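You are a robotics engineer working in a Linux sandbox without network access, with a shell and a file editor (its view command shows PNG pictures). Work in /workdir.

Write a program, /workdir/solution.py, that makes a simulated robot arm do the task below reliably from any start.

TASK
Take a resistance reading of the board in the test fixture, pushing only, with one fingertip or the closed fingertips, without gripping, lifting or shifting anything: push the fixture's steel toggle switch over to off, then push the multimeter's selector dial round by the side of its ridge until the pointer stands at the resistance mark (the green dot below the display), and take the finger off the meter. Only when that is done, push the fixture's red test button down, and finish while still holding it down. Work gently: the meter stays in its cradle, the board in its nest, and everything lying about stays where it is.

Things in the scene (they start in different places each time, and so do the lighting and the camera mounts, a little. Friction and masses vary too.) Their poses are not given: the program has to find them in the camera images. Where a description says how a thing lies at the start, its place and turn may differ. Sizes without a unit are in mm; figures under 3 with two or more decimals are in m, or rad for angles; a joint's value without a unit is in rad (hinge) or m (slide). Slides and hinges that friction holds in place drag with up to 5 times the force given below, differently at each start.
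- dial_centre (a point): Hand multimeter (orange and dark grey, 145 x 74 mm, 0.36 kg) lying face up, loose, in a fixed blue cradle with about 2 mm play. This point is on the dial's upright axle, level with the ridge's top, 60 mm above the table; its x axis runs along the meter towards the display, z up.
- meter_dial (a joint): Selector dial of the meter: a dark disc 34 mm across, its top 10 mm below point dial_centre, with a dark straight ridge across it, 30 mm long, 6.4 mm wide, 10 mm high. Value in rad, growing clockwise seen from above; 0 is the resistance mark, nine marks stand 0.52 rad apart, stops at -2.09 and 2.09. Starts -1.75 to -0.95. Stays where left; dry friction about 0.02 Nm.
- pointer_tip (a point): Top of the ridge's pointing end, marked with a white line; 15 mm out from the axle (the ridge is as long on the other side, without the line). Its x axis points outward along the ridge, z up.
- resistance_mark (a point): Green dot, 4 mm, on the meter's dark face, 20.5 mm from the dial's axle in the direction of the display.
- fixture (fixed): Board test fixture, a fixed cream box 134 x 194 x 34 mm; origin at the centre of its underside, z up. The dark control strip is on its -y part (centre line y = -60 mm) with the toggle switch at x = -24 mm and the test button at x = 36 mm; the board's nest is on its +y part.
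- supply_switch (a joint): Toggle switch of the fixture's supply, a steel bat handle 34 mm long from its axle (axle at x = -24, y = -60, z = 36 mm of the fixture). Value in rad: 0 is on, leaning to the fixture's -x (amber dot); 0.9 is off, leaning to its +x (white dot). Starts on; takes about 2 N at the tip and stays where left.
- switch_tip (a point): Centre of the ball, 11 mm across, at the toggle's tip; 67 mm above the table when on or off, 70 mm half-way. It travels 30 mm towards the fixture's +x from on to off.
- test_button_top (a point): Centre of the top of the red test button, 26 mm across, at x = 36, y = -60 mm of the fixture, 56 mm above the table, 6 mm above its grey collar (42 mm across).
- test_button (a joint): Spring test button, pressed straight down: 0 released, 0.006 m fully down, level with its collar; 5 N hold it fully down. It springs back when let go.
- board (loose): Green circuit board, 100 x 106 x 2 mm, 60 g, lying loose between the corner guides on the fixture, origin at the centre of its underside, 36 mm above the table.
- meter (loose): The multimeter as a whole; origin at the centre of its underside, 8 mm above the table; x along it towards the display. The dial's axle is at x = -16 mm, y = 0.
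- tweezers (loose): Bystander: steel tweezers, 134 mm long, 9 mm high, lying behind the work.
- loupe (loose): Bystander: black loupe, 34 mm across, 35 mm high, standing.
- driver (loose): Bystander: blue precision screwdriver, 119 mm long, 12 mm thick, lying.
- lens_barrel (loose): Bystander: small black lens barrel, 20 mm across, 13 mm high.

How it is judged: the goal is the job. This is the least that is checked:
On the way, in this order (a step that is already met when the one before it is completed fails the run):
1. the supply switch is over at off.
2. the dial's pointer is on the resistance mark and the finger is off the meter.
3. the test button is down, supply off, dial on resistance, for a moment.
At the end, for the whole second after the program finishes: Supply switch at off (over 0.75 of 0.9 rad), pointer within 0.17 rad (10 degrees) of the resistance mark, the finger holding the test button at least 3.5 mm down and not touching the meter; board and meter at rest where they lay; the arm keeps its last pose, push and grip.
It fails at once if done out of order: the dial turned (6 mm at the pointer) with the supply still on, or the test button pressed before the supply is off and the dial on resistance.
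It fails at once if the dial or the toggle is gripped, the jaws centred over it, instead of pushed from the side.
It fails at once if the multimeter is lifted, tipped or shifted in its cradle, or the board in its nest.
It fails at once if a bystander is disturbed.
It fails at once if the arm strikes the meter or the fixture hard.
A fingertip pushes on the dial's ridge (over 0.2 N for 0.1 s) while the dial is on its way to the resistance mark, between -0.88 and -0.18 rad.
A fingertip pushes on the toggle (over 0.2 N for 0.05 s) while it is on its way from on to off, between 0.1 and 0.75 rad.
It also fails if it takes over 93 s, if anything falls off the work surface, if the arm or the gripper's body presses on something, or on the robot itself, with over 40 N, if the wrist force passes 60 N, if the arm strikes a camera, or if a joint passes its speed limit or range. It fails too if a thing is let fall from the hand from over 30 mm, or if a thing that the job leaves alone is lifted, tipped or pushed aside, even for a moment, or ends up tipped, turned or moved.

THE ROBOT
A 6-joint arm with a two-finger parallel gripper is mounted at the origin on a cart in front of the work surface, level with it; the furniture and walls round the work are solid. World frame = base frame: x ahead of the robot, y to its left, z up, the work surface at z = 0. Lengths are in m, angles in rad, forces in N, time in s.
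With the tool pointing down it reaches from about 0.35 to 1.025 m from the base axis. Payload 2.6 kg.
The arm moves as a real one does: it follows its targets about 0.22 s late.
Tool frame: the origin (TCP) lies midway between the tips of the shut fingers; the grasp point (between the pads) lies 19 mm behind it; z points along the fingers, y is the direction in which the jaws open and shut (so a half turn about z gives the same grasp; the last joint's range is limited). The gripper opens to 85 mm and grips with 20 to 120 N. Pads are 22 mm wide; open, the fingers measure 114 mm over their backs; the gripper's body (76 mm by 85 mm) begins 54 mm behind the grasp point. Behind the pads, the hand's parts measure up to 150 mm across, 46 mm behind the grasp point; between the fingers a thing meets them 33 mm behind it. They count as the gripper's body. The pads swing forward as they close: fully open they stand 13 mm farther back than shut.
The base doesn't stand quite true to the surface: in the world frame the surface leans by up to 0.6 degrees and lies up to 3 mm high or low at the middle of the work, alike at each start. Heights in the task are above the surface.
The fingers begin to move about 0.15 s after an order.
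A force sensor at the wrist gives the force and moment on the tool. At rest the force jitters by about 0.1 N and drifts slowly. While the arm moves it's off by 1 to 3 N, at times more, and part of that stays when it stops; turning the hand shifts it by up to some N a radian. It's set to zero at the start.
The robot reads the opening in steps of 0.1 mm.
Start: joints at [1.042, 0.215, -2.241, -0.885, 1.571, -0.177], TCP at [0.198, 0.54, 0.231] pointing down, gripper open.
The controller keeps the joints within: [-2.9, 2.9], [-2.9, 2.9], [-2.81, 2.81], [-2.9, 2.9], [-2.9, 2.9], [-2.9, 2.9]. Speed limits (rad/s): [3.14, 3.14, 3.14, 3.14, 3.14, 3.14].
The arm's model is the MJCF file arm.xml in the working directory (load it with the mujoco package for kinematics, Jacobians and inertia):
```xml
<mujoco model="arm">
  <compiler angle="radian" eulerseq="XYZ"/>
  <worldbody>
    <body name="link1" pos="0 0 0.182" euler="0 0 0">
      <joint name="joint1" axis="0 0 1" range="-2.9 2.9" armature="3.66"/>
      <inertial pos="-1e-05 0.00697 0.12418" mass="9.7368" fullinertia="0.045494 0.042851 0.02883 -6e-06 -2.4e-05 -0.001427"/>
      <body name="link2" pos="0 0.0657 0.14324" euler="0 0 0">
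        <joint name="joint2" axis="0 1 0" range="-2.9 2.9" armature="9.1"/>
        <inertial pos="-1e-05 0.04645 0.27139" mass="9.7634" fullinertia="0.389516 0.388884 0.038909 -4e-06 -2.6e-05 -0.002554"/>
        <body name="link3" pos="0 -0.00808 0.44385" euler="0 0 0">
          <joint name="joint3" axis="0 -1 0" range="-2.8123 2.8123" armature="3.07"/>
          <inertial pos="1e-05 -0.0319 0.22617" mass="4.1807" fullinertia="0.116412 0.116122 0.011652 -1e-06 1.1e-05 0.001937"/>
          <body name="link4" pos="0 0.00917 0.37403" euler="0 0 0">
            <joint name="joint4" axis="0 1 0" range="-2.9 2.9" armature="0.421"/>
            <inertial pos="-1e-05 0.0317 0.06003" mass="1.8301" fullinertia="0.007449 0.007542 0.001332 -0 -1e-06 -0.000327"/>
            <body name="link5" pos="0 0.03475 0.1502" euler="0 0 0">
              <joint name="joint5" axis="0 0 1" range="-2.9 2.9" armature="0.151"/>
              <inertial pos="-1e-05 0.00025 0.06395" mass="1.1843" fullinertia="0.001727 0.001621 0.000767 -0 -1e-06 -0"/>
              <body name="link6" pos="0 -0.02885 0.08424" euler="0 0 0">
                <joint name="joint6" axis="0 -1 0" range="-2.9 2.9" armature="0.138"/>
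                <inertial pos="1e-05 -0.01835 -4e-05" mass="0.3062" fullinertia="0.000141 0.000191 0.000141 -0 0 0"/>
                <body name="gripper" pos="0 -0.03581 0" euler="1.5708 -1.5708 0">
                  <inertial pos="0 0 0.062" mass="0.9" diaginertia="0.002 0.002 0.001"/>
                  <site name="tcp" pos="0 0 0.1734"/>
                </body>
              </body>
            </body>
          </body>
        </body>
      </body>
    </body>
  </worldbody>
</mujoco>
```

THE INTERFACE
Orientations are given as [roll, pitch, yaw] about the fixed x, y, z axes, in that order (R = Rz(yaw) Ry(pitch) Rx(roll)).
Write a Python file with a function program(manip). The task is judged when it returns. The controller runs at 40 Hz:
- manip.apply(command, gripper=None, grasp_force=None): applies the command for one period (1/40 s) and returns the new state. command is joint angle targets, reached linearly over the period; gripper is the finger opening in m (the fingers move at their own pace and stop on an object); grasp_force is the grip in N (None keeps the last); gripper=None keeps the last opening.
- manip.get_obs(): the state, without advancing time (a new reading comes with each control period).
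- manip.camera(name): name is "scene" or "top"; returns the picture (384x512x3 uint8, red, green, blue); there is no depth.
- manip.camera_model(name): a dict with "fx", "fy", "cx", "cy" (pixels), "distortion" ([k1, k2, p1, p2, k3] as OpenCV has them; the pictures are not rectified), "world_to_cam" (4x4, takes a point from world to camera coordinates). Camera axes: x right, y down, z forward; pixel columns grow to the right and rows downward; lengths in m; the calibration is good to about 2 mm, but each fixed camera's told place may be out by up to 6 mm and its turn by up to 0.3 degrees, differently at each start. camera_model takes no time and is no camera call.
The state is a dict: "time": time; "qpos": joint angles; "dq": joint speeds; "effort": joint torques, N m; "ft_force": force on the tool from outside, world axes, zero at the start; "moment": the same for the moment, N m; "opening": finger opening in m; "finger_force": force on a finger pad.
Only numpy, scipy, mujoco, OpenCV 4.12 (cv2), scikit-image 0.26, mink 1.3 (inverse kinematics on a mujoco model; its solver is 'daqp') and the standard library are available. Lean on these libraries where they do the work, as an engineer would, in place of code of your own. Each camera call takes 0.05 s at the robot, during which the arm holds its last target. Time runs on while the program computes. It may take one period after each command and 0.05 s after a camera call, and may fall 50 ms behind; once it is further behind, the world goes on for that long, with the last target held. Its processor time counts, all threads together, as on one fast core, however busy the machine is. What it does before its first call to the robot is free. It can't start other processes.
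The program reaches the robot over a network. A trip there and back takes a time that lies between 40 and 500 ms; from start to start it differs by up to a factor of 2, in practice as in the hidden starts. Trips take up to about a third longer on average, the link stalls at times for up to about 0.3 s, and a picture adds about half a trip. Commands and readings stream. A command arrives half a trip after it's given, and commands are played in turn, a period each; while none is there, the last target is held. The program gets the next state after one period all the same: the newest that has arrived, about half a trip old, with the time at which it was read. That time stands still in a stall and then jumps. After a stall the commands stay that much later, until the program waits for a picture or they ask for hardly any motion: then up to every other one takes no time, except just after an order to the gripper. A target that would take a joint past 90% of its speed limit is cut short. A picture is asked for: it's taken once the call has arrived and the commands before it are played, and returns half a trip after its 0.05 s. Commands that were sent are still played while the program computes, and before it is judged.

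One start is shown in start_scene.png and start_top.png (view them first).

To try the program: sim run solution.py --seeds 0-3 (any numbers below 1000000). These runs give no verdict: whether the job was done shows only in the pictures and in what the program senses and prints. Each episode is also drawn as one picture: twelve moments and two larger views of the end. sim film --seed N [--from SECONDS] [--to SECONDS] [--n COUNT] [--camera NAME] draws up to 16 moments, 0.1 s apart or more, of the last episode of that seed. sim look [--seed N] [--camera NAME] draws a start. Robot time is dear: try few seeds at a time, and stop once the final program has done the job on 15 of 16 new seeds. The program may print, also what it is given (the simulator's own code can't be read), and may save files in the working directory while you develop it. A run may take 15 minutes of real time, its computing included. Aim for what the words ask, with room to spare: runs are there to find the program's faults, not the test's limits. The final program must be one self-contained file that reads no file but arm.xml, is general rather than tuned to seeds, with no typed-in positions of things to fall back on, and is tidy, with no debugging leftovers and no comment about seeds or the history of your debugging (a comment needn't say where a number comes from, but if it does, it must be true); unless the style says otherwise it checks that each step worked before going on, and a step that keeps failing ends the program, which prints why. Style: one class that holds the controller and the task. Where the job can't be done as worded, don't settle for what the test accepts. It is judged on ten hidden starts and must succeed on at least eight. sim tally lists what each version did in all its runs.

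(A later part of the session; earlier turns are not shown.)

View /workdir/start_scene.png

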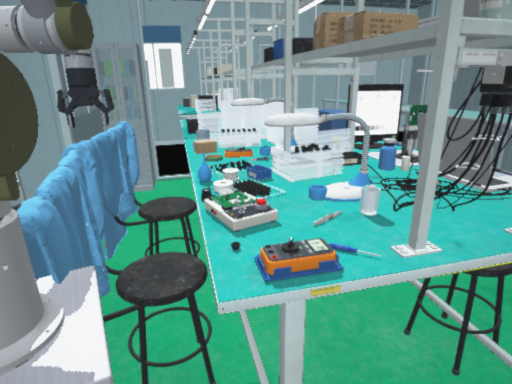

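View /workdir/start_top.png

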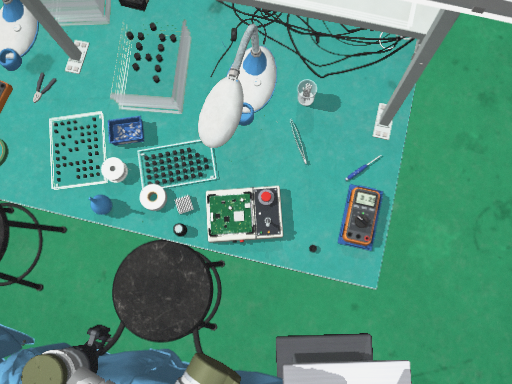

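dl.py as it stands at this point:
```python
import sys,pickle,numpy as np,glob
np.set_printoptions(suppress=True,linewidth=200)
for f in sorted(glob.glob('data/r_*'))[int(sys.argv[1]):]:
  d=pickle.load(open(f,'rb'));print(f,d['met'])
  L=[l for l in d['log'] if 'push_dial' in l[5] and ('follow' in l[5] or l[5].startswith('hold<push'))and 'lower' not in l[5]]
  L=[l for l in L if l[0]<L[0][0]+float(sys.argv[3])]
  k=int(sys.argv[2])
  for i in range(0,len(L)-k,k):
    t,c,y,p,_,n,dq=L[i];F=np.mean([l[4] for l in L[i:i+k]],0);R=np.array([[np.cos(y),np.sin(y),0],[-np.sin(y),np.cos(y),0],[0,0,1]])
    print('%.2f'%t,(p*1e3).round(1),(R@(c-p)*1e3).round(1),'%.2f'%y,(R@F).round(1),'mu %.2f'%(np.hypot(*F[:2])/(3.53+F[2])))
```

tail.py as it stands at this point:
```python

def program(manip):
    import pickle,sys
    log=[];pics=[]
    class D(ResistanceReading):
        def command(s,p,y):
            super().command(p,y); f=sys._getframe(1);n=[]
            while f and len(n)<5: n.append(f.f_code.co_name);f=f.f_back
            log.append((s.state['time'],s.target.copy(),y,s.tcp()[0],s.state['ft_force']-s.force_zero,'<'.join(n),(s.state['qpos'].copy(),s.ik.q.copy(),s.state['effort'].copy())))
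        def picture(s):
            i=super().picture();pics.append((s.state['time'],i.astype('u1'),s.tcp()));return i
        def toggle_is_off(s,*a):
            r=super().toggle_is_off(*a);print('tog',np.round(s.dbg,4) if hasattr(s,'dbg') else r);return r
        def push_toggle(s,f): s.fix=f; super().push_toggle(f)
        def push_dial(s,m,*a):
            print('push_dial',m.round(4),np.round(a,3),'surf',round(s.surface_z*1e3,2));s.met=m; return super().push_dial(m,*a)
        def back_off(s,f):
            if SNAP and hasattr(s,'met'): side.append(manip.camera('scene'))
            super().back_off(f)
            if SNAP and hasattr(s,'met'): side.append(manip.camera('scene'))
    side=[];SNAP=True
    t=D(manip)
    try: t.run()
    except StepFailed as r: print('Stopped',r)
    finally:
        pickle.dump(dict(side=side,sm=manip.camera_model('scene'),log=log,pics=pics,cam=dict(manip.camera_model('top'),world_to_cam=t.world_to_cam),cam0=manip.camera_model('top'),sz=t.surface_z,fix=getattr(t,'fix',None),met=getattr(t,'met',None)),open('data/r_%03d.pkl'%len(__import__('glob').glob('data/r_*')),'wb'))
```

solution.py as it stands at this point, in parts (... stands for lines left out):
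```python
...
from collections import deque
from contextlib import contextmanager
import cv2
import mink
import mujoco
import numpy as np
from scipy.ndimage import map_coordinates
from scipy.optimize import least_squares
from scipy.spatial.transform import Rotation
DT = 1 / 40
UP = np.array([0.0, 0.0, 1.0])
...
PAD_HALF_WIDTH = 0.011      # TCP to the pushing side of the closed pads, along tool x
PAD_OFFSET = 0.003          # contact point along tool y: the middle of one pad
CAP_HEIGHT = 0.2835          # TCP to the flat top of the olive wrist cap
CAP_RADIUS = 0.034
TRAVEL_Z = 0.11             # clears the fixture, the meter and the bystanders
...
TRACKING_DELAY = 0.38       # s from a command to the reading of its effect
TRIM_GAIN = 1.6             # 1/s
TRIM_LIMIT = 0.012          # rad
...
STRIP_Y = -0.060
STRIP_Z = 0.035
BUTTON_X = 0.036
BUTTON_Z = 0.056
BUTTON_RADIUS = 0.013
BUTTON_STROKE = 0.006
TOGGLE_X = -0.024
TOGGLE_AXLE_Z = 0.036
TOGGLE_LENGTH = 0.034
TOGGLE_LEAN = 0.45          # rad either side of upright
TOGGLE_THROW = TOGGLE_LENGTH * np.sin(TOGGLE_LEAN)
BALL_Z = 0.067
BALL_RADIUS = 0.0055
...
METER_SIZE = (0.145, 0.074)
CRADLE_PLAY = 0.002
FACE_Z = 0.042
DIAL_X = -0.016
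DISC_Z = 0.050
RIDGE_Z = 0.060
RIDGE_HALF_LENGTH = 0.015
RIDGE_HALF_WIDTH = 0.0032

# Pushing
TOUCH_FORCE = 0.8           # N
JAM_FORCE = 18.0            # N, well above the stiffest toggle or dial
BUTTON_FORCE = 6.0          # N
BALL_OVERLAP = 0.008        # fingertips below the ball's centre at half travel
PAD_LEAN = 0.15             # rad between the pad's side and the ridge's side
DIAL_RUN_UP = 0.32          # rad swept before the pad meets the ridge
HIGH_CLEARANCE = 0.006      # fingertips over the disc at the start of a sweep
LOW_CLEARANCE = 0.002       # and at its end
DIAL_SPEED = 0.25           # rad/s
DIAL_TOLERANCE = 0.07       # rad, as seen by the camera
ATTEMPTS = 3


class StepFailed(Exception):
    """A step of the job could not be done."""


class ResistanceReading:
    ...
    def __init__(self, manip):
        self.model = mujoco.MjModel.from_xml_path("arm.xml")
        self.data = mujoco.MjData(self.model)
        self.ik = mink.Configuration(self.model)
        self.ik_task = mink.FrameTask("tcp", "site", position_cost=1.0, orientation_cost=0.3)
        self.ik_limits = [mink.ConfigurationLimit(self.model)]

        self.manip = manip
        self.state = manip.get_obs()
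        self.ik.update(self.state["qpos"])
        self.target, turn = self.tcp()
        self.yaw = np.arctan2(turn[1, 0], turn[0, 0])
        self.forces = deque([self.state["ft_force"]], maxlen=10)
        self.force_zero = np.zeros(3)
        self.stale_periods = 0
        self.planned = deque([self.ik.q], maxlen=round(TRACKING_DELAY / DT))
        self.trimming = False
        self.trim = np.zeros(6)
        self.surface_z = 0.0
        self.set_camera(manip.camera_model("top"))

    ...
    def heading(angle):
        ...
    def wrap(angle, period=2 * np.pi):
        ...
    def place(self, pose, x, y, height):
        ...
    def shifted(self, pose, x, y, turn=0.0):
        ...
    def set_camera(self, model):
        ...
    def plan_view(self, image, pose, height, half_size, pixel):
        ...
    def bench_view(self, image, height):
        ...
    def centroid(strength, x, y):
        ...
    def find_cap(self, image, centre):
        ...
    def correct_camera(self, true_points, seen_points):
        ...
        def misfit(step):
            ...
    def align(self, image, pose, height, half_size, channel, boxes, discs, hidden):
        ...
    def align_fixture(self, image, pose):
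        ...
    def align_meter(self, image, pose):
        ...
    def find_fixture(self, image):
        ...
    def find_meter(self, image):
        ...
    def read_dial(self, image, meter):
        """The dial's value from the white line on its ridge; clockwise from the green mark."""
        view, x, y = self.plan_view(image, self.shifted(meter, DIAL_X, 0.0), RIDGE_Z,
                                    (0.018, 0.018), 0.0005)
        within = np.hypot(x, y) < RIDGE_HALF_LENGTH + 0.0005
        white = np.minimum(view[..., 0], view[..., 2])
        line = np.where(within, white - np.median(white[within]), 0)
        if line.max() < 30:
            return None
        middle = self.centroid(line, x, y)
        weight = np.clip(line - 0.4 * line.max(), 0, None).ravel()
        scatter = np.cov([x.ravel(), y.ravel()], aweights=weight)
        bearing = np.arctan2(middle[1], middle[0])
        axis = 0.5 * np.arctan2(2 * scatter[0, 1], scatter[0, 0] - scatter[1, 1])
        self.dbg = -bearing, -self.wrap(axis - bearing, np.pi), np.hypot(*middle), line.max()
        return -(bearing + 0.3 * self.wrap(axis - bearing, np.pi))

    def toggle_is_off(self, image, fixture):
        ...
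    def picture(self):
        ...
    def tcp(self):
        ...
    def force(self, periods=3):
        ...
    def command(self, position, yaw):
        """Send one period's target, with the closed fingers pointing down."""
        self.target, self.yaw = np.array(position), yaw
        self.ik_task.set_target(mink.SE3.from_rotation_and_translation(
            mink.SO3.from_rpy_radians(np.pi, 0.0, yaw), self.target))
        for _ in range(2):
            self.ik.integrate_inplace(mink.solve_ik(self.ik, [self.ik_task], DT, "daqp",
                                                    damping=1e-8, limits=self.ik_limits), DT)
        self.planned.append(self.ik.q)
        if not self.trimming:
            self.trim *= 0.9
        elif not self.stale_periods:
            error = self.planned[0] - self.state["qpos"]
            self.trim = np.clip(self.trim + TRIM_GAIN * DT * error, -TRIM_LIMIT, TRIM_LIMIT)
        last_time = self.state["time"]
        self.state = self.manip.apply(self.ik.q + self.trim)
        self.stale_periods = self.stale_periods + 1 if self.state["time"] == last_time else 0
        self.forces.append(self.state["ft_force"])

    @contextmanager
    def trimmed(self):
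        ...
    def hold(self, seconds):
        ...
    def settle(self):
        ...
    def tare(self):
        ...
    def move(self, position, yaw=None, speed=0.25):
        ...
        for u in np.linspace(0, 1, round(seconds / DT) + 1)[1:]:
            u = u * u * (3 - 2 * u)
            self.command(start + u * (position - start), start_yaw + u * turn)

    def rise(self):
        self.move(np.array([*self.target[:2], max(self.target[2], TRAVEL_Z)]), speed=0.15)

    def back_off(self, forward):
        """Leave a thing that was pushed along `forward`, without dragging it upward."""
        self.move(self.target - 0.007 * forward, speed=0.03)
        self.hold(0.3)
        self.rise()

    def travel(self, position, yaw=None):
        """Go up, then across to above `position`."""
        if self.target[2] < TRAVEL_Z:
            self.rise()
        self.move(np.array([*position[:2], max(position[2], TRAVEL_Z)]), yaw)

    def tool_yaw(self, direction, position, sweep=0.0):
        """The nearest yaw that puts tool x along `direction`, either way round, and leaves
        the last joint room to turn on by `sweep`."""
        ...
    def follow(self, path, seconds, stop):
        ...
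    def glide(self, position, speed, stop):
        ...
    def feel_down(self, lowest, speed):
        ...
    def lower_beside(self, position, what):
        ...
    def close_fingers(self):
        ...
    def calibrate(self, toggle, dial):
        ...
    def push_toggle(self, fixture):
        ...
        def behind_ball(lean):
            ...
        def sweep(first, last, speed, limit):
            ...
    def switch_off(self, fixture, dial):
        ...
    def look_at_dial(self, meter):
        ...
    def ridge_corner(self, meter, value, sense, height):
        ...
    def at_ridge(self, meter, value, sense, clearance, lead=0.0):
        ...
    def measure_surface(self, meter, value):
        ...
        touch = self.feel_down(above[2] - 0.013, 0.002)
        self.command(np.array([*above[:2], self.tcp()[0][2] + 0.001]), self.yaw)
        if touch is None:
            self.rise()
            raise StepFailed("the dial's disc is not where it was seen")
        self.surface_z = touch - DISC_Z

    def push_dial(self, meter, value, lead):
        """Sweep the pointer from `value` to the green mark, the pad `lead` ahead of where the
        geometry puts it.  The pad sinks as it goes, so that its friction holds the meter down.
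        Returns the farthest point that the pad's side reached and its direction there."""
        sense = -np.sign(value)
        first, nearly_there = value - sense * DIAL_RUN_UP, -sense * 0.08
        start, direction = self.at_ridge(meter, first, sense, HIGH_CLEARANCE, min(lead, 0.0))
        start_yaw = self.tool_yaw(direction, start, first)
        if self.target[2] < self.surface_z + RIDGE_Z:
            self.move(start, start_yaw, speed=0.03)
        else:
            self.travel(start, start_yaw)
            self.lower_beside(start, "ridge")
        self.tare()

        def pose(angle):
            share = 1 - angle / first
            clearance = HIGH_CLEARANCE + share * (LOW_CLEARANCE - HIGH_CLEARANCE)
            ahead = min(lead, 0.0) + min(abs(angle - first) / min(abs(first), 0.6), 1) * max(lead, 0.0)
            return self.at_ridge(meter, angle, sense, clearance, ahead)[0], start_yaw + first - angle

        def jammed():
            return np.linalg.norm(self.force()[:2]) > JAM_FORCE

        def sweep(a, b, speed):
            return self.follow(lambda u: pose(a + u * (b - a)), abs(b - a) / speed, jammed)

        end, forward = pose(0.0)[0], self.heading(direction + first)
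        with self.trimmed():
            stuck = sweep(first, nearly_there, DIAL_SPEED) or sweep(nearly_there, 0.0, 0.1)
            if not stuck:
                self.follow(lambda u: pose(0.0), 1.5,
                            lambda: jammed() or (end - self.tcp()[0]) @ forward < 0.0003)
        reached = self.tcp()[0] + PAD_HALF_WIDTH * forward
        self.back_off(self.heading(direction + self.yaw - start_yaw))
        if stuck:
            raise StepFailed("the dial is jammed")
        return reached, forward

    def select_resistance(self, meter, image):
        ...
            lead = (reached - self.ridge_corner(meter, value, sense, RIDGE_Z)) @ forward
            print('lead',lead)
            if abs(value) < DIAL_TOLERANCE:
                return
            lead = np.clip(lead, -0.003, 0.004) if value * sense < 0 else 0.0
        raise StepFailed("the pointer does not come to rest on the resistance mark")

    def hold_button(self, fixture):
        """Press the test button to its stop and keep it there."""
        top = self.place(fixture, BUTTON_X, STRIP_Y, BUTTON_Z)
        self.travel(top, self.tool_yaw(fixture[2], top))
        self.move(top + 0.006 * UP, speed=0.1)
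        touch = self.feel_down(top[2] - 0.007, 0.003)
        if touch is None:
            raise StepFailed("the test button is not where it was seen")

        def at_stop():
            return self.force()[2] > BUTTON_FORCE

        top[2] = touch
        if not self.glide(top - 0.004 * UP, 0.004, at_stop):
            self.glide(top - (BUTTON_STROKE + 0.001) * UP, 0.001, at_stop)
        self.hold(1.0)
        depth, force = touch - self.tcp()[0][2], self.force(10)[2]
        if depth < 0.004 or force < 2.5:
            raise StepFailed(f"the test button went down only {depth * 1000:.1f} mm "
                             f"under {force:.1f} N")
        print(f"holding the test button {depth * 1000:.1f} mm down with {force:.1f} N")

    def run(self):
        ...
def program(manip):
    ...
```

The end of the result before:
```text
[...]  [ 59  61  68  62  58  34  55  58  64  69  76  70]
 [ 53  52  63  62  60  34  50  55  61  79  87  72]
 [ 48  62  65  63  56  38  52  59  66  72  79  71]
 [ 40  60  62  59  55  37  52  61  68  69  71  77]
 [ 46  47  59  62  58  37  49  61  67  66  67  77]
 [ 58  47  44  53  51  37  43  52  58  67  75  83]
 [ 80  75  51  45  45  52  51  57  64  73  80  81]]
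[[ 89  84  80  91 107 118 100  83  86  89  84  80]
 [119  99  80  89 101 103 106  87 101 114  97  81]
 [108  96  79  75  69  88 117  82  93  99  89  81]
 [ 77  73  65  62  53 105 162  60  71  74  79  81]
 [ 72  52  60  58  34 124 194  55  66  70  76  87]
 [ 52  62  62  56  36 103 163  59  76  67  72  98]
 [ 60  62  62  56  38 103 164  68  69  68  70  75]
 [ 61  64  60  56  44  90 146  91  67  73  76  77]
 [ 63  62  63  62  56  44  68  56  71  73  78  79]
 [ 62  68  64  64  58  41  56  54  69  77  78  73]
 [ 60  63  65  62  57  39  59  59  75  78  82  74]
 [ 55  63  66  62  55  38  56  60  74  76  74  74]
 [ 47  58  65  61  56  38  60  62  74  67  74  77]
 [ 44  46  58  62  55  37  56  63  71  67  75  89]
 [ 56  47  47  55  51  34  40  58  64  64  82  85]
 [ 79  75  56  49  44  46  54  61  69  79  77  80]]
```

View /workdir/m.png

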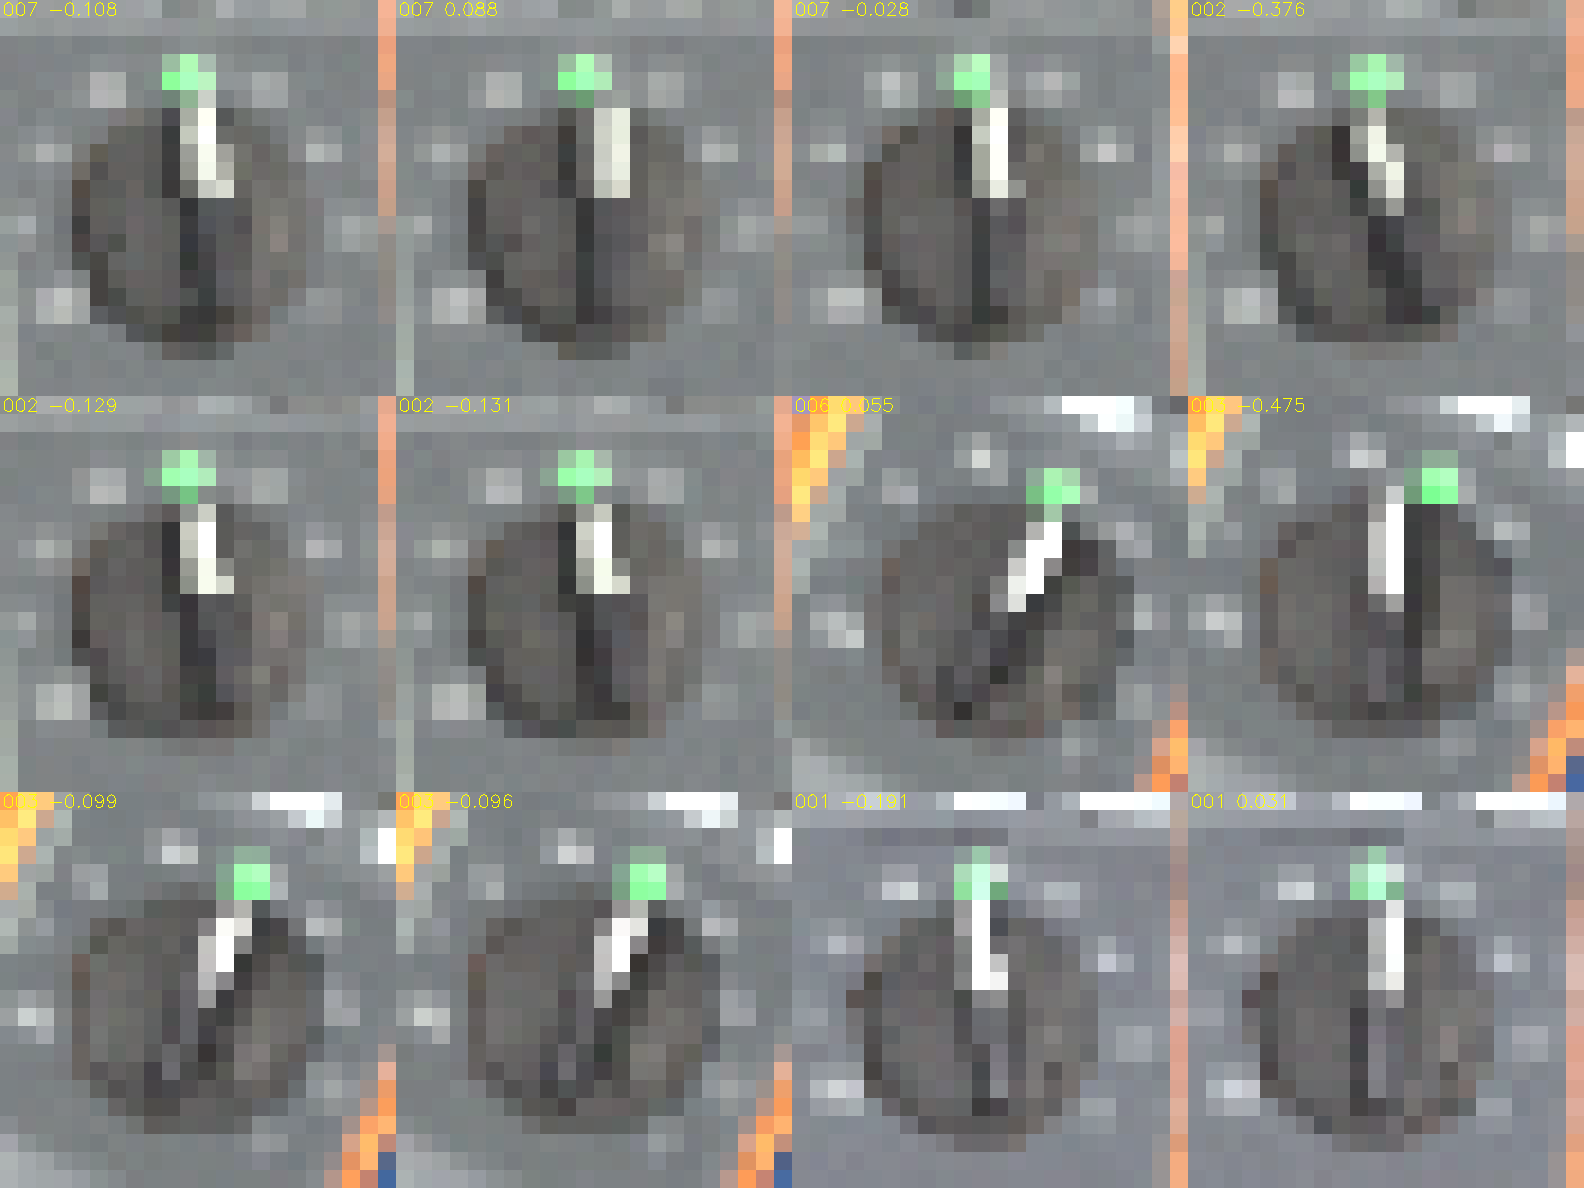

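```bash
cd /workdir; cat > bench.py <<'E'
import numpy as np,cv2
from scipy.ndimage import map_coordinates as mc,gaussian_filter as gf
rng=np.random.default_rng(0);R=[]
g=np.arange(-36,37)*.5;x,y=np.meshgrid(g,g)
for i in range(3000):
    th=rng.uniform(-.6,.45);p=2.3;o=rng.uniform(0,p,2);k=np.arange(-12,13)
    X,Y=np.meshgrid(k*p+o[0],k*p+o[1]);u=X*np.cos(th)+Y*np.sin(th);v=-X*np.sin(th)+Y*np.cos(th)
    I=60+170.*((u>.5)&(u<13.5)&(abs(v)<1.2));o2=rng.uniform(0,2.55,2);X,Y=np.meshgrid(k*2.55+o2[0],k*2.55+o2[1])
    I=gf(mc(I,[(Y-o[1])/p+12,(X-o[0])/p+12],order=1,mode='nearest'),.4)
    e=rng.normal(0,.3,2);V=cv2.remap(I.astype('f4'),((x+e[0]-o2[0])/2.55+12).astype('f4'),((y+e[1]-o2[1])/2.55+12).astype('f4'),cv2.INTER_CUBIC)
    L=np.where(np.hypot(x,y)<15.5,V-60,0);w=np.clip(L-.4*L.max(),0,None).ravel();m=np.average([x.ravel(),y.ravel()],1,w);S=np.cov([x.ravel(),y.ravel()],aweights=w)
    b=np.arctan2(m[1],m[0]);a=.5*np.arctan2(2*S[0,1],S[0,0]-S[1,1]);R.append([th,b-th,a-th])
R=np.array(R)
for w in(0,.2,.3,.4,.5,.6,.8,1):
    e=R[:,1]*(1-w)+w*R[:,2];al=abs(R[:,0])<.15;print(w,e.std().round(3),np.percentile(abs(e),99).round(3),'aligned',e[al].std().round(3),abs(e[al]).max().round(3))
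E
python bench.py; sim tally | tail -4
```

```text
0 0.067 0.183 aligned 0.087 0.266
0.2 0.056 0.153 aligned 0.073 0.232
0.3 0.053 0.144 aligned 0.07 0.218
0.4 0.052 0.138 aligned 0.068 0.204
0.5 0.053 0.143 aligned 0.07 0.209
0.6 0.056 0.155 aligned 0.074 0.226
0.8 0.067 0.196 aligned 0.088 0.266
1 0.081 0.239 aligned 0.107 0.322
version 7, ex4.py: 1 runs, on seeds 1; peak wrist force 1 N, highest fall 0 mm, largest shift of a thing to be left alone 0 mm
version 8, dev.py: 2 runs, on seeds 1-2; peak wrist force 16 N, highest fall 0 mm, largest shift of a thing to be left alone 3 mm
version 9, dev.py: 2 runs, on seeds 1-2; peak wrist force 17 N, highest fall 0 mm, largest shift of a thing to be left alone 2 mm
The program as it stands hasn't run.
```

```bash
cd /workdir; python - <<'E'
s=open('solution.py').read()
def sub(a,b,new):
    global s
    i=s.index(a);j=s.index(b,i);s=s[:i]+new+s[j:]
s=s.replace("bearing + 0.3 * self","bearing + 0.4 * self")
s=s.replace('''        self.force_zero = np.zeros(3)
''','''        self.force_zero = np.zeros(3)
        self.trail = deque(maxlen=40)
''')
s=s.replace('''        self.forces.append(self.state["ft_force"])
''','''        self.forces.append(self.state["ft_force"])
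        self.trail.append(self.tcp()[0])
''')
sub("    def back_off","    def travel",'''    def back_off(self, forward):
        """Leave a thing that was pushed along `forward`, without dragging it upward.
        Returns the farthest point that the TCP reached."""
        self.move(self.target - 0.007 * forward, speed=0.03)
        self.hold(0.3)
        farthest = max(self.trail, key=lambda point: point @ forward)
        self.rise()
        return farthest

''')
sub("    def push_dial","    def hold_button",'''    def push_dial(self, meter, value, slide, lead):
        """Sweep the pointer from `value` to the green mark.

        The meter is expected to `slide` (x, y) in its cradle, and the pad goes `lead` beyond
        the ridge's corner.  The pad sinks as it goes, so that its friction holds the meter
        down.  Returns where the pad's side ended, its direction and the force along it.
        """
        sense = -np.sign(value)
        first, nearly_there = value - sense * DIAL_RUN_UP, -sense * 0.08

        def pose(angle):
            clearance = LOW_CLEARANCE + angle / first * (HIGH_CLEARANCE - LOW_CLEARANCE)
            seated = min(abs(angle - first) / min(abs(first), 0.8), 1.0)
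            return self.at_ridge(self.shifted(meter, *np.multiply(seated, slide)), angle, sense,
                                 clearance, min(lead, seated * lead))

        start, direction = pose(first)
        start_yaw = self.tool_yaw(direction, start, first)
        if self.target[2] < self.surface_z + RIDGE_Z:
            self.move(start, start_yaw, speed=0.03)
        else:
            self.travel(start, start_yaw)
            self.lower_beside(start, "ridge")
        self.tare()

        def jammed():
            return np.linalg.norm(self.force()[:2]) > JAM_FORCE

        def target(angle):
            return pose(angle)[0], start_yaw + first - angle

        def sweep(a, b, speed):
            return self.follow(lambda u: target(a + u * (b - a)), abs(b - a) / speed, jammed)

        end, forward = pose(0.0)[0], self.heading(direction + first)
        with self.trimmed():
            stuck = sweep(first, nearly_there, DIAL_SPEED) or sweep(nearly_there, 0.0, 0.1)
            if not stuck:
                self.follow(lambda u: target(0.0), 1.5,
                            lambda: jammed() or (end - self.tcp()[0]) @ forward < 0.0005)
        force = -self.force(10) @ forward
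        reached = self.back_off(self.heading(direction + self.yaw - start_yaw))
        if stuck:
            raise StepFailed("the dial is jammed")
        return reached + PAD_HALF_WIDTH * forward, forward, force

    def select_resistance(self, meter, image):
        value = self.read_dial(image, meter)
        if value is None:
            meter, value = self.look_at_dial(meter)
        self.measure_surface(meter, value)
        meter = self.align_meter(image, meter)[0]
        slide, lead = (CRADLE_PLAY / 2, -CRADLE_PLAY), CONTACT_GIVE
        for _ in range(ATTEMPTS):
            sense = -np.sign(value)
            pad, forward, force = self.push_dial(meter, value, slide, lead)
            old = meter
            meter, value = self.look_at_dial(meter)

            def beyond_corner(angle):
                return (pad - self.ridge_corner(meter, angle, sense, RIDGE_Z)) @ forward

            # The white line is one pixel wide, so where the pad stopped tells as much as the
            # picture does; where the two disagree widely, the pad had lost the ridge.
            felt = value + sense * (beyond_corner(value) - CONTACT_GIVE) / RIDGE_HALF_LENGTH
            print('seen %.3f felt %.3f force %.1f'%(value,felt,force), np.round(self.dbg,3), ((meter-old)*1e3).round(1), self.state['time'])
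            if force > TOUCH_FORCE and abs(felt - value) < 0.25:
                value += FELT_WEIGHT * (felt - value)
            print(f"pointer is {value:+.3f} rad from the resistance mark")
            self.met = meter
            if abs(value) < DIAL_TOLERANCE:
                return
            slide = (0.0, 0.0)
            lead = np.clip(beyond_corner(value), -0.002, 0.003) if value * sense < 0 else CONTACT_GIVE
        raise StepFailed("the pointer does not come to rest on the resistance mark")

''')
s=s.replace("DIAL_TOLERANCE = 0.07       # rad, as seen by the camera","DIAL_TOLERANCE = 0.07       # rad\nCONTACT_GIVE = 0.0007       # the pad's travel beyond the ridge's nominal corner\nFELT_WEIGHT = 0.6           # share of the pad's position in the estimate of the dial")
s=s.replace("PAD_LEAN = 0.15","PAD_LEAN = 0.2 ")
open('solution.py','w').write(s)
s=open('tail.py').read()
s=s.replace("np.round(a,3)","a").replace("SNAP=True","SNAP=False")
open('tail.py','w').write(s)
s=s.replace("    side=[]","""        def hold_button(s,f):
            m=s.met; n=s.heading(m[2]-np.pi/2); r=[]
            for k,u in enumerate((-1,1,-1)):
                # flat pad parallel to the meter, covering the outer 7 mm of the ridge's end
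                c=s.place(m,DIAL_X+u*.0147,.0032+.011,DISC_Z+.003)
                if k==0: s.travel(c-n*.005,s.tool_yaw(m[2]-np.pi/2,c)); s.lower_beside(c-n*.005,'r')
                else: s.move(c-n*.005,speed=.05)
                s.tare(); s.glide(c-n*.0025,.004,lambda:-s.force(3)@n>.6); s.glide(c+n*.004,.001,lambda:-s.force(3)@n>.6)
                r.append((s.tcp()[0]-c)@n*1e3); s.move(c-n*.005,speed=.05); s.hold(.2)
                if k==1: break
            print('TOUCH tail,pointer mm',np.round(r,2))
            s.rise()
    side=[]""")
open('tail2.py','w').write(s)
E
cat solution.py tail2.py > dev.py; sim run dev.py --seeds 1-4;python dl.py -2 16 9
```

```text
seed 1: stopped at 42.20 s: the program stopped with an error, or used up its computing time (42.2 s)
  peaks (forces smoothed over 0.04 s; joint_speed as a share of its limit): {'wrist_N': 15.23, 'joint_speed': 0.3}
  printed:
    Traceback (most recent call last):
      File "/workdir/dev.py", line 726, in program
        try: t.run()
             ~~~~~^^
      File "/workdir/dev.py", line 683, in run
        self.select_resistance(meter, image)
        ~~~~~~~~~~~~~~~~~~~~~~^^^^^^^^^^^^^^
      File "/workdir/dev.py", line 630, in select_resistance
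        pad, forward, force = self.push_dial(meter, value, slide, lead)
                              ~~~~~~~~~~~~~~^^^^^^^^^^^^^^^^^^^^^^^^^^^
      File "/workdir/dev.py", line 707, in push_dial
        print('push_dial',m.round(4),a,'surf',round(s.surface_z*1e3,2));s.met=m; return super().push_dial(m,*a)
                                                                                        ~~~~~~~~~~~~~~~~~^^^^^^
      File "/workdir/dev.py", line 619, in push_dial
        return reached + PAD_HALF_WIDTH * forward, forward, force
               ~~~~~~~~^~~~~~~~~~~~~~~~~~~~~~~~~~
    TypeError: unsupported operand type(s) for +: 'NoneType' and 'float'
    cal [-0.0014 -0.0043  0.0014 -0.0012  0.0014 -0.0005] [-0.02  0.08 -0.12 -0.07  0.14 -0.03  0.04  0.  ]
    tog [ 1.55000e-02 -1.00000e-03  9.64262e+01  8.75016e+01]
    supply switch is off
    push_dial [ 0.5501 -0.0608 -0.0104] (np.float64(-1.3302214147153257), (0.001, -0.002), 0.0007) surf -2.92
seed 2: stopped at 42.36 s: the program stopped with an error, or used up its computing time (42.36 s)
  peaks (forces smoothed over 0.04 s; joint_speed as a share of its limit): {'wrist_N': 14.25, 'joint_speed': 0.39}
  printed:
    Traceback (most recent call last):
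      File "/workdir/dev.py", line 726, in program
        try: t.run()
             ~~~~~^^
      File "/workdir/dev.py", line 683, in run
        self.select_resistance(meter, image)
        ~~~~~~~~~~~~~~~~~~~~~~^^^^^^^^^^^^^^
      File "/workdir/dev.py", line 630, in select_resistance
        pad, forward, force = self.push_dial(meter, value, slide, lead)
                              ~~~~~~~~~~~~~~^^^^^^^^^^^^^^^^^^^^^^^^^^^
      File "/workdir/dev.py", line 707, in push_dial
        print('push_dial',m.round(4),a,'surf',round(s.surface_z*1e3,2));s.met=m; return super().push_dial(m,*a)
                                                                                        ~~~~~~~~~~~~~~~~~^^^^^^
      File "/workdir/dev.py", line 619, in push_dial
        return reached + PAD_HALF_WIDTH * forward, forward, force
               ~~~~~~~~^~~~~~~~~~~~~~~~~~~~~~~~~~
    TypeError: unsupported operand type(s) for +: 'NoneType' and 'float'
    cal [ 0.0014 -0.0018  0.0019  0.0006 -0.0041 -0.004 ] [ 0.01  0.07 -0.12 -0.03  0.04 -0.09  0.09  0.07]
    tog [1.500000e-02 1.000000e-03 1.256374e+02 7.923040e+01]
    supply switch is off
    push_dial [ 0.4544 -0.0068 -0.5099] (np.float64(-1.567770365409726), (0.001, -0.002), 0.0007) surf -2.24
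seed 3: stopped at 41.28 s: the program stopped with an error, or used up its computing time (41.28 s)
  peaks (forces smoothed over 0.04 s; joint_speed as a share of its limit): {'wrist_N': 9.38, 'joint_speed': 0.37}
  printed:
    Traceback (most recent call last):
      File "/workdir/dev.py", line 726, in program
        try: t.run()
             ~~~~~^^
      File "/workdir/dev.py", line 683, in run
        self.select_resistance(meter, image)
        ~~~~~~~~~~~~~~~~~~~~~~^^^^^^^^^^^^^^
      File "/workdir/dev.py", line 630, in select_resistance
        pad, forward, force = self.push_dial(meter, value, slide, lead)
                              ~~~~~~~~~~~~~~^^^^^^^^^^^^^^^^^^^^^^^^^^^
      File "/workdir/dev.py", line 707, in push_dial
        print('push_dial',m.round(4),a,'surf',round(s.surface_z*1e3,2));s.met=m; return super().push_dial(m,*a)
                                                                                        ~~~~~~~~~~~~~~~~~^^^^^^
      File "/workdir/dev.py", line 619, in push_dial
        return reached + PAD_HALF_WIDTH * forward, forward, force
               ~~~~~~~~^~~~~~~~~~~~~~~~~~~~~~~~~~
    TypeError: unsupported operand type(s) for +: 'NoneType' and 'float'
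    cal [-0.002   0.0023 -0.0007  0.0013 -0.004  -0.0041] [ 0.05  0.06 -0.01  0.1  -0.11 -0.04  0.05 -0.15]
    tog [1.500000e-02 0.000000e+00 7.899760e+01 1.167442e+02]
    supply switch is off
    push_dial [ 0.5781  0.0191 -0.0802] (np.float64(-1.2048608304140558), (0.001, -0.002), 0.0007) surf -3.35
seed 4: stopped at 41.09 s: the program stopped with an error, or used up its computing time (41.09 s)
  peaks (forces smoothed over 0.04 s; joint_speed as a share of its limit): {'wrist_N': 16.17, 'joint_speed': 0.29}
  printed:
    Traceback (most recent call last):
      File "/workdir/dev.py", line 726, in program
        try: t.run()
             ~~~~~^^
      File "/workdir/dev.py", line 683, in run
        self.select_resistance(meter, image)
        ~~~~~~~~~~~~~~~~~~~~~~^^^^^^^^^^^^^^
      File "/workdir/dev.py", line 630, in select_resistance
        pad, forward, force = self.push_dial(meter, value, slide, lead)
                              ~~~~~~~~~~~~~~^^^^^^^^^^^^^^^^^^^^^^^^^^^
      File "/workdir/dev.py", line 707, in push_dial
        print('push_dial',m.round(4),a,'surf',round(s.surface_z*1e3,2));s.met=m; return super().push_dial(m,*a)
                                                                                        ~~~~~~~~~~~~~~~~~^^^^^^
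      File "/workdir/dev.py", line 619, in push_dial
        return reached + PAD_HALF_WIDTH * forward, forward, force
               ~~~~~~~~^~~~~~~~~~~~~~~~~~~~~~~~~~
    TypeError: unsupported operand type(s) for +: 'NoneType' and 'float'
    cal [-0.0024 -0.0005  0.0058 -0.0008  0.0017  0.0017] [-0.08  0.07  0.08 -0.03 -0.11 -0.26  0.11  0.19]
    tog [1.550000e-02 0.000000e+00 1.039827e+02 9.937320e+01]
    supply switch is off
    push_dial [ 0.5548 -0.0349  0.1133] (np.float64(-1.065557471445105), (0.001, -0.002), 0.0007) surf -3.02
seed 1 drawn, picture: /workdir/pics/film_19_1.png
seed 2 drawn, picture: /workdir/pics/film_19_2.png
seed 3 drawn, picture: /workdir/pics/film_19_3.png
seed 4 drawn, picture: /workdir/pics/film_19_4.png
4 run
data/r_010.pkl [ 0.45435065 -0.00682287 -0.50985422]
32.80 [428.9  17.7  53.8] [-0.   0.1 -0. ] -0.40 [0.1 0.  0. ] mu 0.03
33.20 [428.4  17.8  53.5] [1.7 1.8 0.1] -0.50 [ 0.2  0.2 -0. ] mu 0.08
33.60 [430.8  17.8  53.4] [ 0.8  2.1 -0.1] -0.60 [0.2 0.1 0. ] mu 0.07
34.00 [433.9  19.7  53.5] [ 0.7  0.3 -0.4] -0.70 [-0.1  0.4  0.3] mu 0.12
34.40 [435.4  20.1  53.1] [ 1.2  0.5 -0.2] -0.80 [-1.5  0.4  1.1] mu 0.34
34.80 [436.9  19.9  53. ] [ 1.2  0.9 -0.3] -0.89 [-2.9 -0.1  2.5] mu 0.48
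35.20 [438.3  20.   52.6] [ 1.8  1.4 -0.1] -0.99 [-7.5 -1.6  6.4] mu 0.77
35.60 [440.2  20.2  52.4] [ 2.3  1.3 -0.2] -1.09 [-7.9 -2.2  7.3] mu 0.76
36.00 [442.8  19.7  52.3] [ 2.1  0.9 -0.3] -1.19 [-8.  -2.6  7.6] mu 0.76
36.39 [445.1  19.2  52.3] [ 1.9  0.7 -0.4] -1.29 [-7.6 -2.1  7.4] mu 0.72
36.80 [447.2  18.8  52. ] [ 2.   0.6 -0.4] -1.39 [-8.  -1.7  7.4] mu 0.74
37.20 [449.   18.3  51.9] [ 2.3  0.8 -0.5] -1.49 [-8.  -1.9  7.8] mu 0.73
37.59 [450.5  16.9  51.6] [ 1.9  1.1 -0.3] -1.59 [-8.2 -1.6  8.1] mu 0.71
38.00 [452.3  15.5  51.6] [ 1.3  0.6 -0.5] -1.66 [-8.8 -1.   8. ] mu 0.76
38.40 [453.7  14.3  51.5] [ 1.3  0.8 -0.7] -1.76 [-9.3 -0.8  8.9] mu 0.75
38.80 [455.2  12.7  51.3] [ 1.2  0.7 -0.6] -1.86 [-9.5 -0.2  8.8] mu 0.77
39.20 [456.7  11.1  51.1] [ 1.2  0.6 -0.7] -1.96 [-9.6  0.3  9. ] mu 0.77
39.60 [457.8   9.4  50.9] [ 1.2  0.5 -0.6] -2.06 [-10.2   0.7   9.8] mu 0.77
40.00 [458.8   7.4  50.6] [ 1.   0.4 -0.6] -2.16 [-10.4   1.4  10. ] mu 0.77
40.38 [459.5   5.5  50.5] [ 0.6 -0.1 -0.6] -2.22 [-10.5   2.2   9.5] mu 0.82
data/r_011.pkl [ 0.55475331 -0.0349246   0.11327689]
32.87 [525.7 -21.1  53.1] [-0.1 -0.3 -0.1] -0.28 [ 0.  -0.2  0.2] mu 0.05
33.27 [525.3 -21.3  52.8] [ 1.5  1.5 -0.1] -0.38 [ 0.1 -0.1  0.3] mu 0.04
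33.68 [527.9 -21.9  53.2] [ 0.1  2.6 -0.8] -0.48 [0.4 0.2 0.3] mu 0.12
34.08 [530.4 -19.3  53.6] [-0.   0.2 -1.3] -0.54 [ 0.3 -0.1  0.2] mu 0.07
34.48 [530.6 -18.4  52.1] [ 1.7  0.9 -0.1] -0.64 [0.1 0.1 0.6] mu 0.03
34.88 [532.2 -18.   51.1] [2.1 1.4 0.5] -0.74 [-1.   0.   1.8] mu 0.19
35.28 [534.8 -18.2  51.1] [1.5 1.5 0.3] -0.84 [-3.1 -1.3  2.7] mu 0.54
35.67 [536.9 -18.   51. ] [1.6 1.5 0.1] -0.94 [-4.2 -1.2  2.4] mu 0.74
36.08 [539.7 -18.1  51.1] [ 1.3  1.  -0.3] -1.04 [-4.5 -0.5  2.2] mu 0.79
36.48 [542.2 -18.4  51.1] [ 1.   0.7 -0.6] -1.14 [-4.7  0.2  2.8] mu 0.74
36.88 [544.4 -18.8  50.9] [ 0.9  0.5 -0.8] -1.24 [-5.   1.2  3.7] mu 0.71
37.27 [546.4 -19.4  50.8] [ 0.9  0.5 -0.9] -1.34 [-5.3  1.3  5.2] mu 0.63
37.67 [548.2 -19.9  50.6] [ 0.7  0.  -0.9] -1.41 [-4.9  2.2  5. ] mu 0.62
38.08 [549.5 -20.2  50.2] [ 1.3  0.5 -0.8] -1.51 [-4.9  2.4  5.5] mu 0.60
38.48 [550.9 -20.5  49.6] [ 1.9  0.6 -0.5] -1.59 [-5.2  2.5  5.4] mu 0.65
38.83 [551.9 -20.8  49.3] [ 2.1  0.3 -0.2] -1.63 [-5.5  3.   5.6] mu 0.68
39.27 [552.7 -21.4  49.2] [ 1.8 -0.  -0.2] -1.66 [-6.4  4.   5.4] mu 0.85
```

```bash
cd /workdir; python - <<'E'
import re
for f in('tail.py','tail2.py'):
    s=open(f).read();a=s.index("        def back_off");b=s.index("        def hold_button") if 'hold_button' in s else s.index("    side=[]")
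    open(f,'w').write(s[:a]+s[b:])
E
cat solution.py tail2.py > dev.py; sim run dev.py --seeds 1 > o.txt; cat o.txt; grep -q TOUCH o.txt && sim run dev.py --seeds 4-8 | grep -v 'drawn\|tog\|supply\|printed'
```

```text
seed 1: ran (61.78 s)
  peaks (forces smoothed over 0.04 s; joint_speed as a share of its limit): {'wrist_N': 15.23, 'joint_speed': 0.3}
  printed:
    cal [-0.0014 -0.0043  0.0014 -0.0012  0.0014 -0.0005] [-0.02  0.08 -0.12 -0.07  0.14 -0.03  0.04  0.  ]
    tog [ 1.55000e-02 -1.00000e-03  9.64262e+01  8.75016e+01]
    supply switch is off
    push_dial [ 0.5501 -0.0608 -0.0104] (np.float64(-1.3302214147153257), (0.001, -0.002), 0.0007) surf -2.92
    seen -0.103 felt -0.027 force 12.5 [-9.60000e-02 -1.70000e-02  8.00000e-03  1.22974e+02] [ 1.3 -2.   2. ] 43.9333
    pointer is -0.058 rad from the resistance mark
    TOUCH tail,pointer mm [ 1.65 -0.43]
seed 1 drawn, picture: /workdir/pics/film_20_1.png
1 run
seed 4: ran (57.27 s, 0.05 s of it while the program computed)
  peaks (forces smoothed over 0.04 s; joint_speed as a share of its limit): {'wrist_N': 16.17, 'joint_speed': 0.29}
    cal [-0.0024 -0.0005  0.0058 -0.0008  0.0017  0.0017] [-0.08  0.07  0.08 -0.03 -0.11 -0.26  0.11  0.19]
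    push_dial [ 0.5548 -0.0349  0.1133] (np.float64(-1.065557471445105), (0.001, -0.002), 0.0007) surf -3.02
    seen 0.010 felt 0.028 force 6.5 [7.00000e-03 8.00000e-03 8.00000e-03 1.21981e+02] [ 1.4 -1.8 -0.3] 42.8583
    pointer is +0.021 rad from the resistance mark
    TOUCH tail,pointer mm [-3.11  0.53]
seed 5: ran (66.47 s)
  peaks (forces smoothed over 0.04 s; joint_speed as a share of its limit): {'wrist_N': 11.11, 'joint_speed': 0.39}
    cal [-0.0015 -0.0004  0.0035  0.0008 -0.0015  0.001 ] [-0.08  0.15  0.06 -0.07 -0.08 -0.2   0.1   0.1 ]
    push_dial [ 0.4994 -0.0005  0.2787] (np.float64(-1.7799382214720127), (0.001, -0.002), 0.0007) surf -2.57
    seen -0.045 felt -0.002 force 6.0 [-4.60000e-02  2.00000e-03  8.00000e-03  1.04599e+02] [ 2.4 -1.3  1.8] 48.0083
    pointer is -0.019 rad from the resistance mark
    TOUCH tail,pointer mm [ 1.27 -0.1 ]
seed 6: ran (60.61 s, 0.05 s of it while the program computed)
  peaks (forces smoothed over 0.04 s; joint_speed as a share of its limit): {'wrist_N': 8.5, 'joint_speed': 0.26}
    cal [ 0.0009  0.0004 -0.0015  0.0009 -0.0005 -0.0049] [ 0.03 -0.04 -0.07  0.03  0.    0.09  0.04 -0.07]
    push_dial [ 0.5968 -0.0849 -0.2168] (np.float64(-1.2393957519718235), (0.001, -0.002), 0.0007) surf -3.28
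    seen -0.022 felt 0.004 force 5.0 [ 2.30000e-02 -1.13000e-01  7.00000e-03  1.03505e+02] [ 1.5 -2.4  1.6] 44.9
    pointer is -0.006 rad from the resistance mark
    TOUCH tail,pointer mm [-1.11  0.05]
seed 7: ran (60.09 s)
  peaks (forces smoothed over 0.04 s; joint_speed as a share of its limit): {'wrist_N': 14.53, 'joint_speed': 0.35}
    cal [ 0.0038 -0.0018 -0.0006  0.0022  0.0025 -0.0026] [-0.03 -0.18 -0.08 -0.    0.11  0.09  0.02  0.13]
    push_dial [ 0.4926 -0.0447 -0.2816] (np.float64(-1.128719254388601), (0.001, -0.002), 0.0007) surf -2.51
    seen -0.097 felt -0.013 force 9.6 [-6.20000e-02 -8.70000e-02  8.00000e-03  1.31136e+02] [ 1.3 -2.6  1.5] 42.275
    pointer is -0.047 rad from the resistance mark
    TOUCH tail,pointer mm [ 1.61 -0.46]
seed 8: ran (62.98 s)
  peaks (forces smoothed over 0.04 s; joint_speed as a share of its limit): {'wrist_N': 14.03, 'joint_speed': 0.31}
    cal [-0.0017 -0.0013  0.0025  0.0037 -0.0026 -0.0043] [-0.02  0.11 -0.13  0.    0.07 -0.15  0.11  0.01]
    push_dial [ 0.5254 -0.0663 -0.3261] (np.float64(-1.716181160993749), (0.001, -0.002), 0.0007) surf -2.71
    seen 0.068 felt 0.041 force 11.2 [6.60000e-02 4.00000e-03 7.00000e-03 1.43353e+02] [ 0.  -2.  -1.5] 45.1917
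    pointer is +0.052 rad from the resistance mark
    TOUCH tail,pointer mm [0.05 0.53]
5 run
```

```bash
cd /workdir; python - <<'E'
import pickle,numpy as np,glob
np.set_printoptions(suppress=True,linewidth=200)
for f in sorted(glob.glob('data/r_*'))[4:]:
    d=pickle.load(open(f,'rb'));L=d['log'];o=[]
    for k,cut in(('glide<feel_down<measure',8),('glide<feel_down<hold_b',8),('glide<lower_beside',1)):
        F=np.array([l[4][2] for l in L if k in l[5]])[:-cut]
        o.append(np.convolve(F,[.5,.5]).max().round(2) if len(F) else None)
    pk=lambda k:max([np.linalg.norm(l[4]) for l in L if k in l[5]]+[0])
    F=[l[4][2] for l in L if 'sweep<push_dial' in l[5]]
    print(f,d['met'].round(3),o,'peaks tog %.1f surf %.1f dial %.1f'%(pk('push_toggle'),pk('measure_s'),pk('push_dial')),'min Fz',np.convolve(F,np.ones(5)/5).min().round(1))
    if abs(d['met'][2]-.113)<.005 and any('hold_button' in l[5] for l in L):
        for l in [l for l in L if 'glide<hold_button' in l[5]][:40:3]: print('  ',l[0],(l[3]*1e3).round(1),l[4].round(2))
E
```

```text
data/r_004.pkl [ 0.454 -0.007 -0.51 ] [np.float64(0.49), None, np.float64(0.4)] peaks tog 14.0 surf 2.0 dial 16.5 min Fz -0.3
data/r_005.pkl [ 0.55  -0.061 -0.01 ] [np.float64(0.17), None, np.float64(0.71)] peaks tog 15.4 surf 2.1 dial 16.9 min Fz -0.5
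data/r_006.pkl [ 0.454 -0.007 -0.51 ] [np.float64(0.52), np.float64(0.16), np.float64(0.4)] peaks tog 14.0 surf 1.7 dial 17.5 min Fz -0.2
data/r_007.pkl [ 0.55  -0.063 -0.009] [np.float64(0.09), np.float64(0.46), np.float64(0.71)] peaks tog 15.4 surf 2.2 dial 18.9 min Fz -0.5
data/r_008.pkl [ 0.578  0.019 -0.08 ] [np.float64(0.65), None, np.float64(0.27)] peaks tog 9.4 surf 1.9 dial 6.5 min Fz -1.9
data/r_009.pkl [ 0.55  -0.061 -0.01 ] [np.float64(0.18), None, np.float64(0.71)] peaks tog 15.4 surf 2.1 dial 16.4 min Fz -0.4
data/r_010.pkl [ 0.454 -0.007 -0.51 ] [np.float64(0.52), None, np.float64(0.4)] peaks tog 14.0 surf 1.6 dial 15.2 min Fz -0.2
data/r_011.pkl [ 0.555 -0.035  0.113] [np.float64(0.66), None, np.float64(0.44)] peaks tog 16.2 surf 1.6 dial 9.6 min Fz 0.0
data/r_012.pkl [ 0.551 -0.063 -0.008] [np.float64(0.18), None, np.float64(0.71)] peaks tog 15.4 surf 2.1 dial 16.4 min Fz -0.4
data/r_013.pkl [ 0.556 -0.037  0.113] [np.float64(0.66), None, np.float64(0.48)] peaks tog 16.2 surf 1.6 dial 9.6 min Fz 0.0
   47.4333 [523.6 -21.   50.1] [-0.34  0.03  0.47]
   47.5 [523.6 -21.   50. ] [-0.18  0.09  0.15]
   47.5833 [523.6 -21.   50. ] [-0.45  0.33  0.21]
   47.6583 [523.5 -21.1  50. ] [ 0.08  0.04 -0.06]
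   47.725 [523.5 -21.1  50. ] [-0.22 -0.12  0.43]
   47.8 [523.5 -21.1  50. ] [-0.16  0.14  0.3 ]
   47.8833 [523.5 -21.1  50. ] [-0.16  0.27  0.22]
   47.9583 [523.5 -21.1  50. ] [-0.26  0.33  0.4 ]
   48.0333 [523.9 -21.2  50.2] [-0.06  0.28  0.47]
   48.1 [524.  -21.2  50.2] [-0.12  0.4   0.21]
   48.175 [524.  -21.4  50.2] [0.19 0.42 0.26]
   48.2583 [524.  -22.1  50.2] [-0.09  0.41  0.11]
   48.3167 [524.1 -22.5  50.2] [-0.11  0.4  -0.12]
   50.55 [552.6 -17.8  49.9] [ 0.01 -0.13 -0.24]
data/r_014.pkl [ 0.598 -0.087 -0.215] [np.float64(0.16), None, np.float64(0.61)] peaks tog 8.3 surf 2.2 dial 7.9 min Fz -0.7
data/r_015.pkl [ 0.494 -0.047 -0.28 ] [np.float64(0.55), None, np.float64(0.67)] peaks tog 14.9 surf 1.8 dial 12.8 min Fz -0.4
data/r_016.pkl [ 0.502 -0.002  0.281] [np.float64(0.14), None, np.float64(0.58)] peaks tog 11.1 surf 2.1 dial 11.4 min Fz -1.3
data/r_017.pkl [ 0.525 -0.068 -0.328] [np.float64(0.46), None, np.float64(0.53)] peaks tog 14.4 surf 2.3 dial 15.1 min Fz 0.0
```

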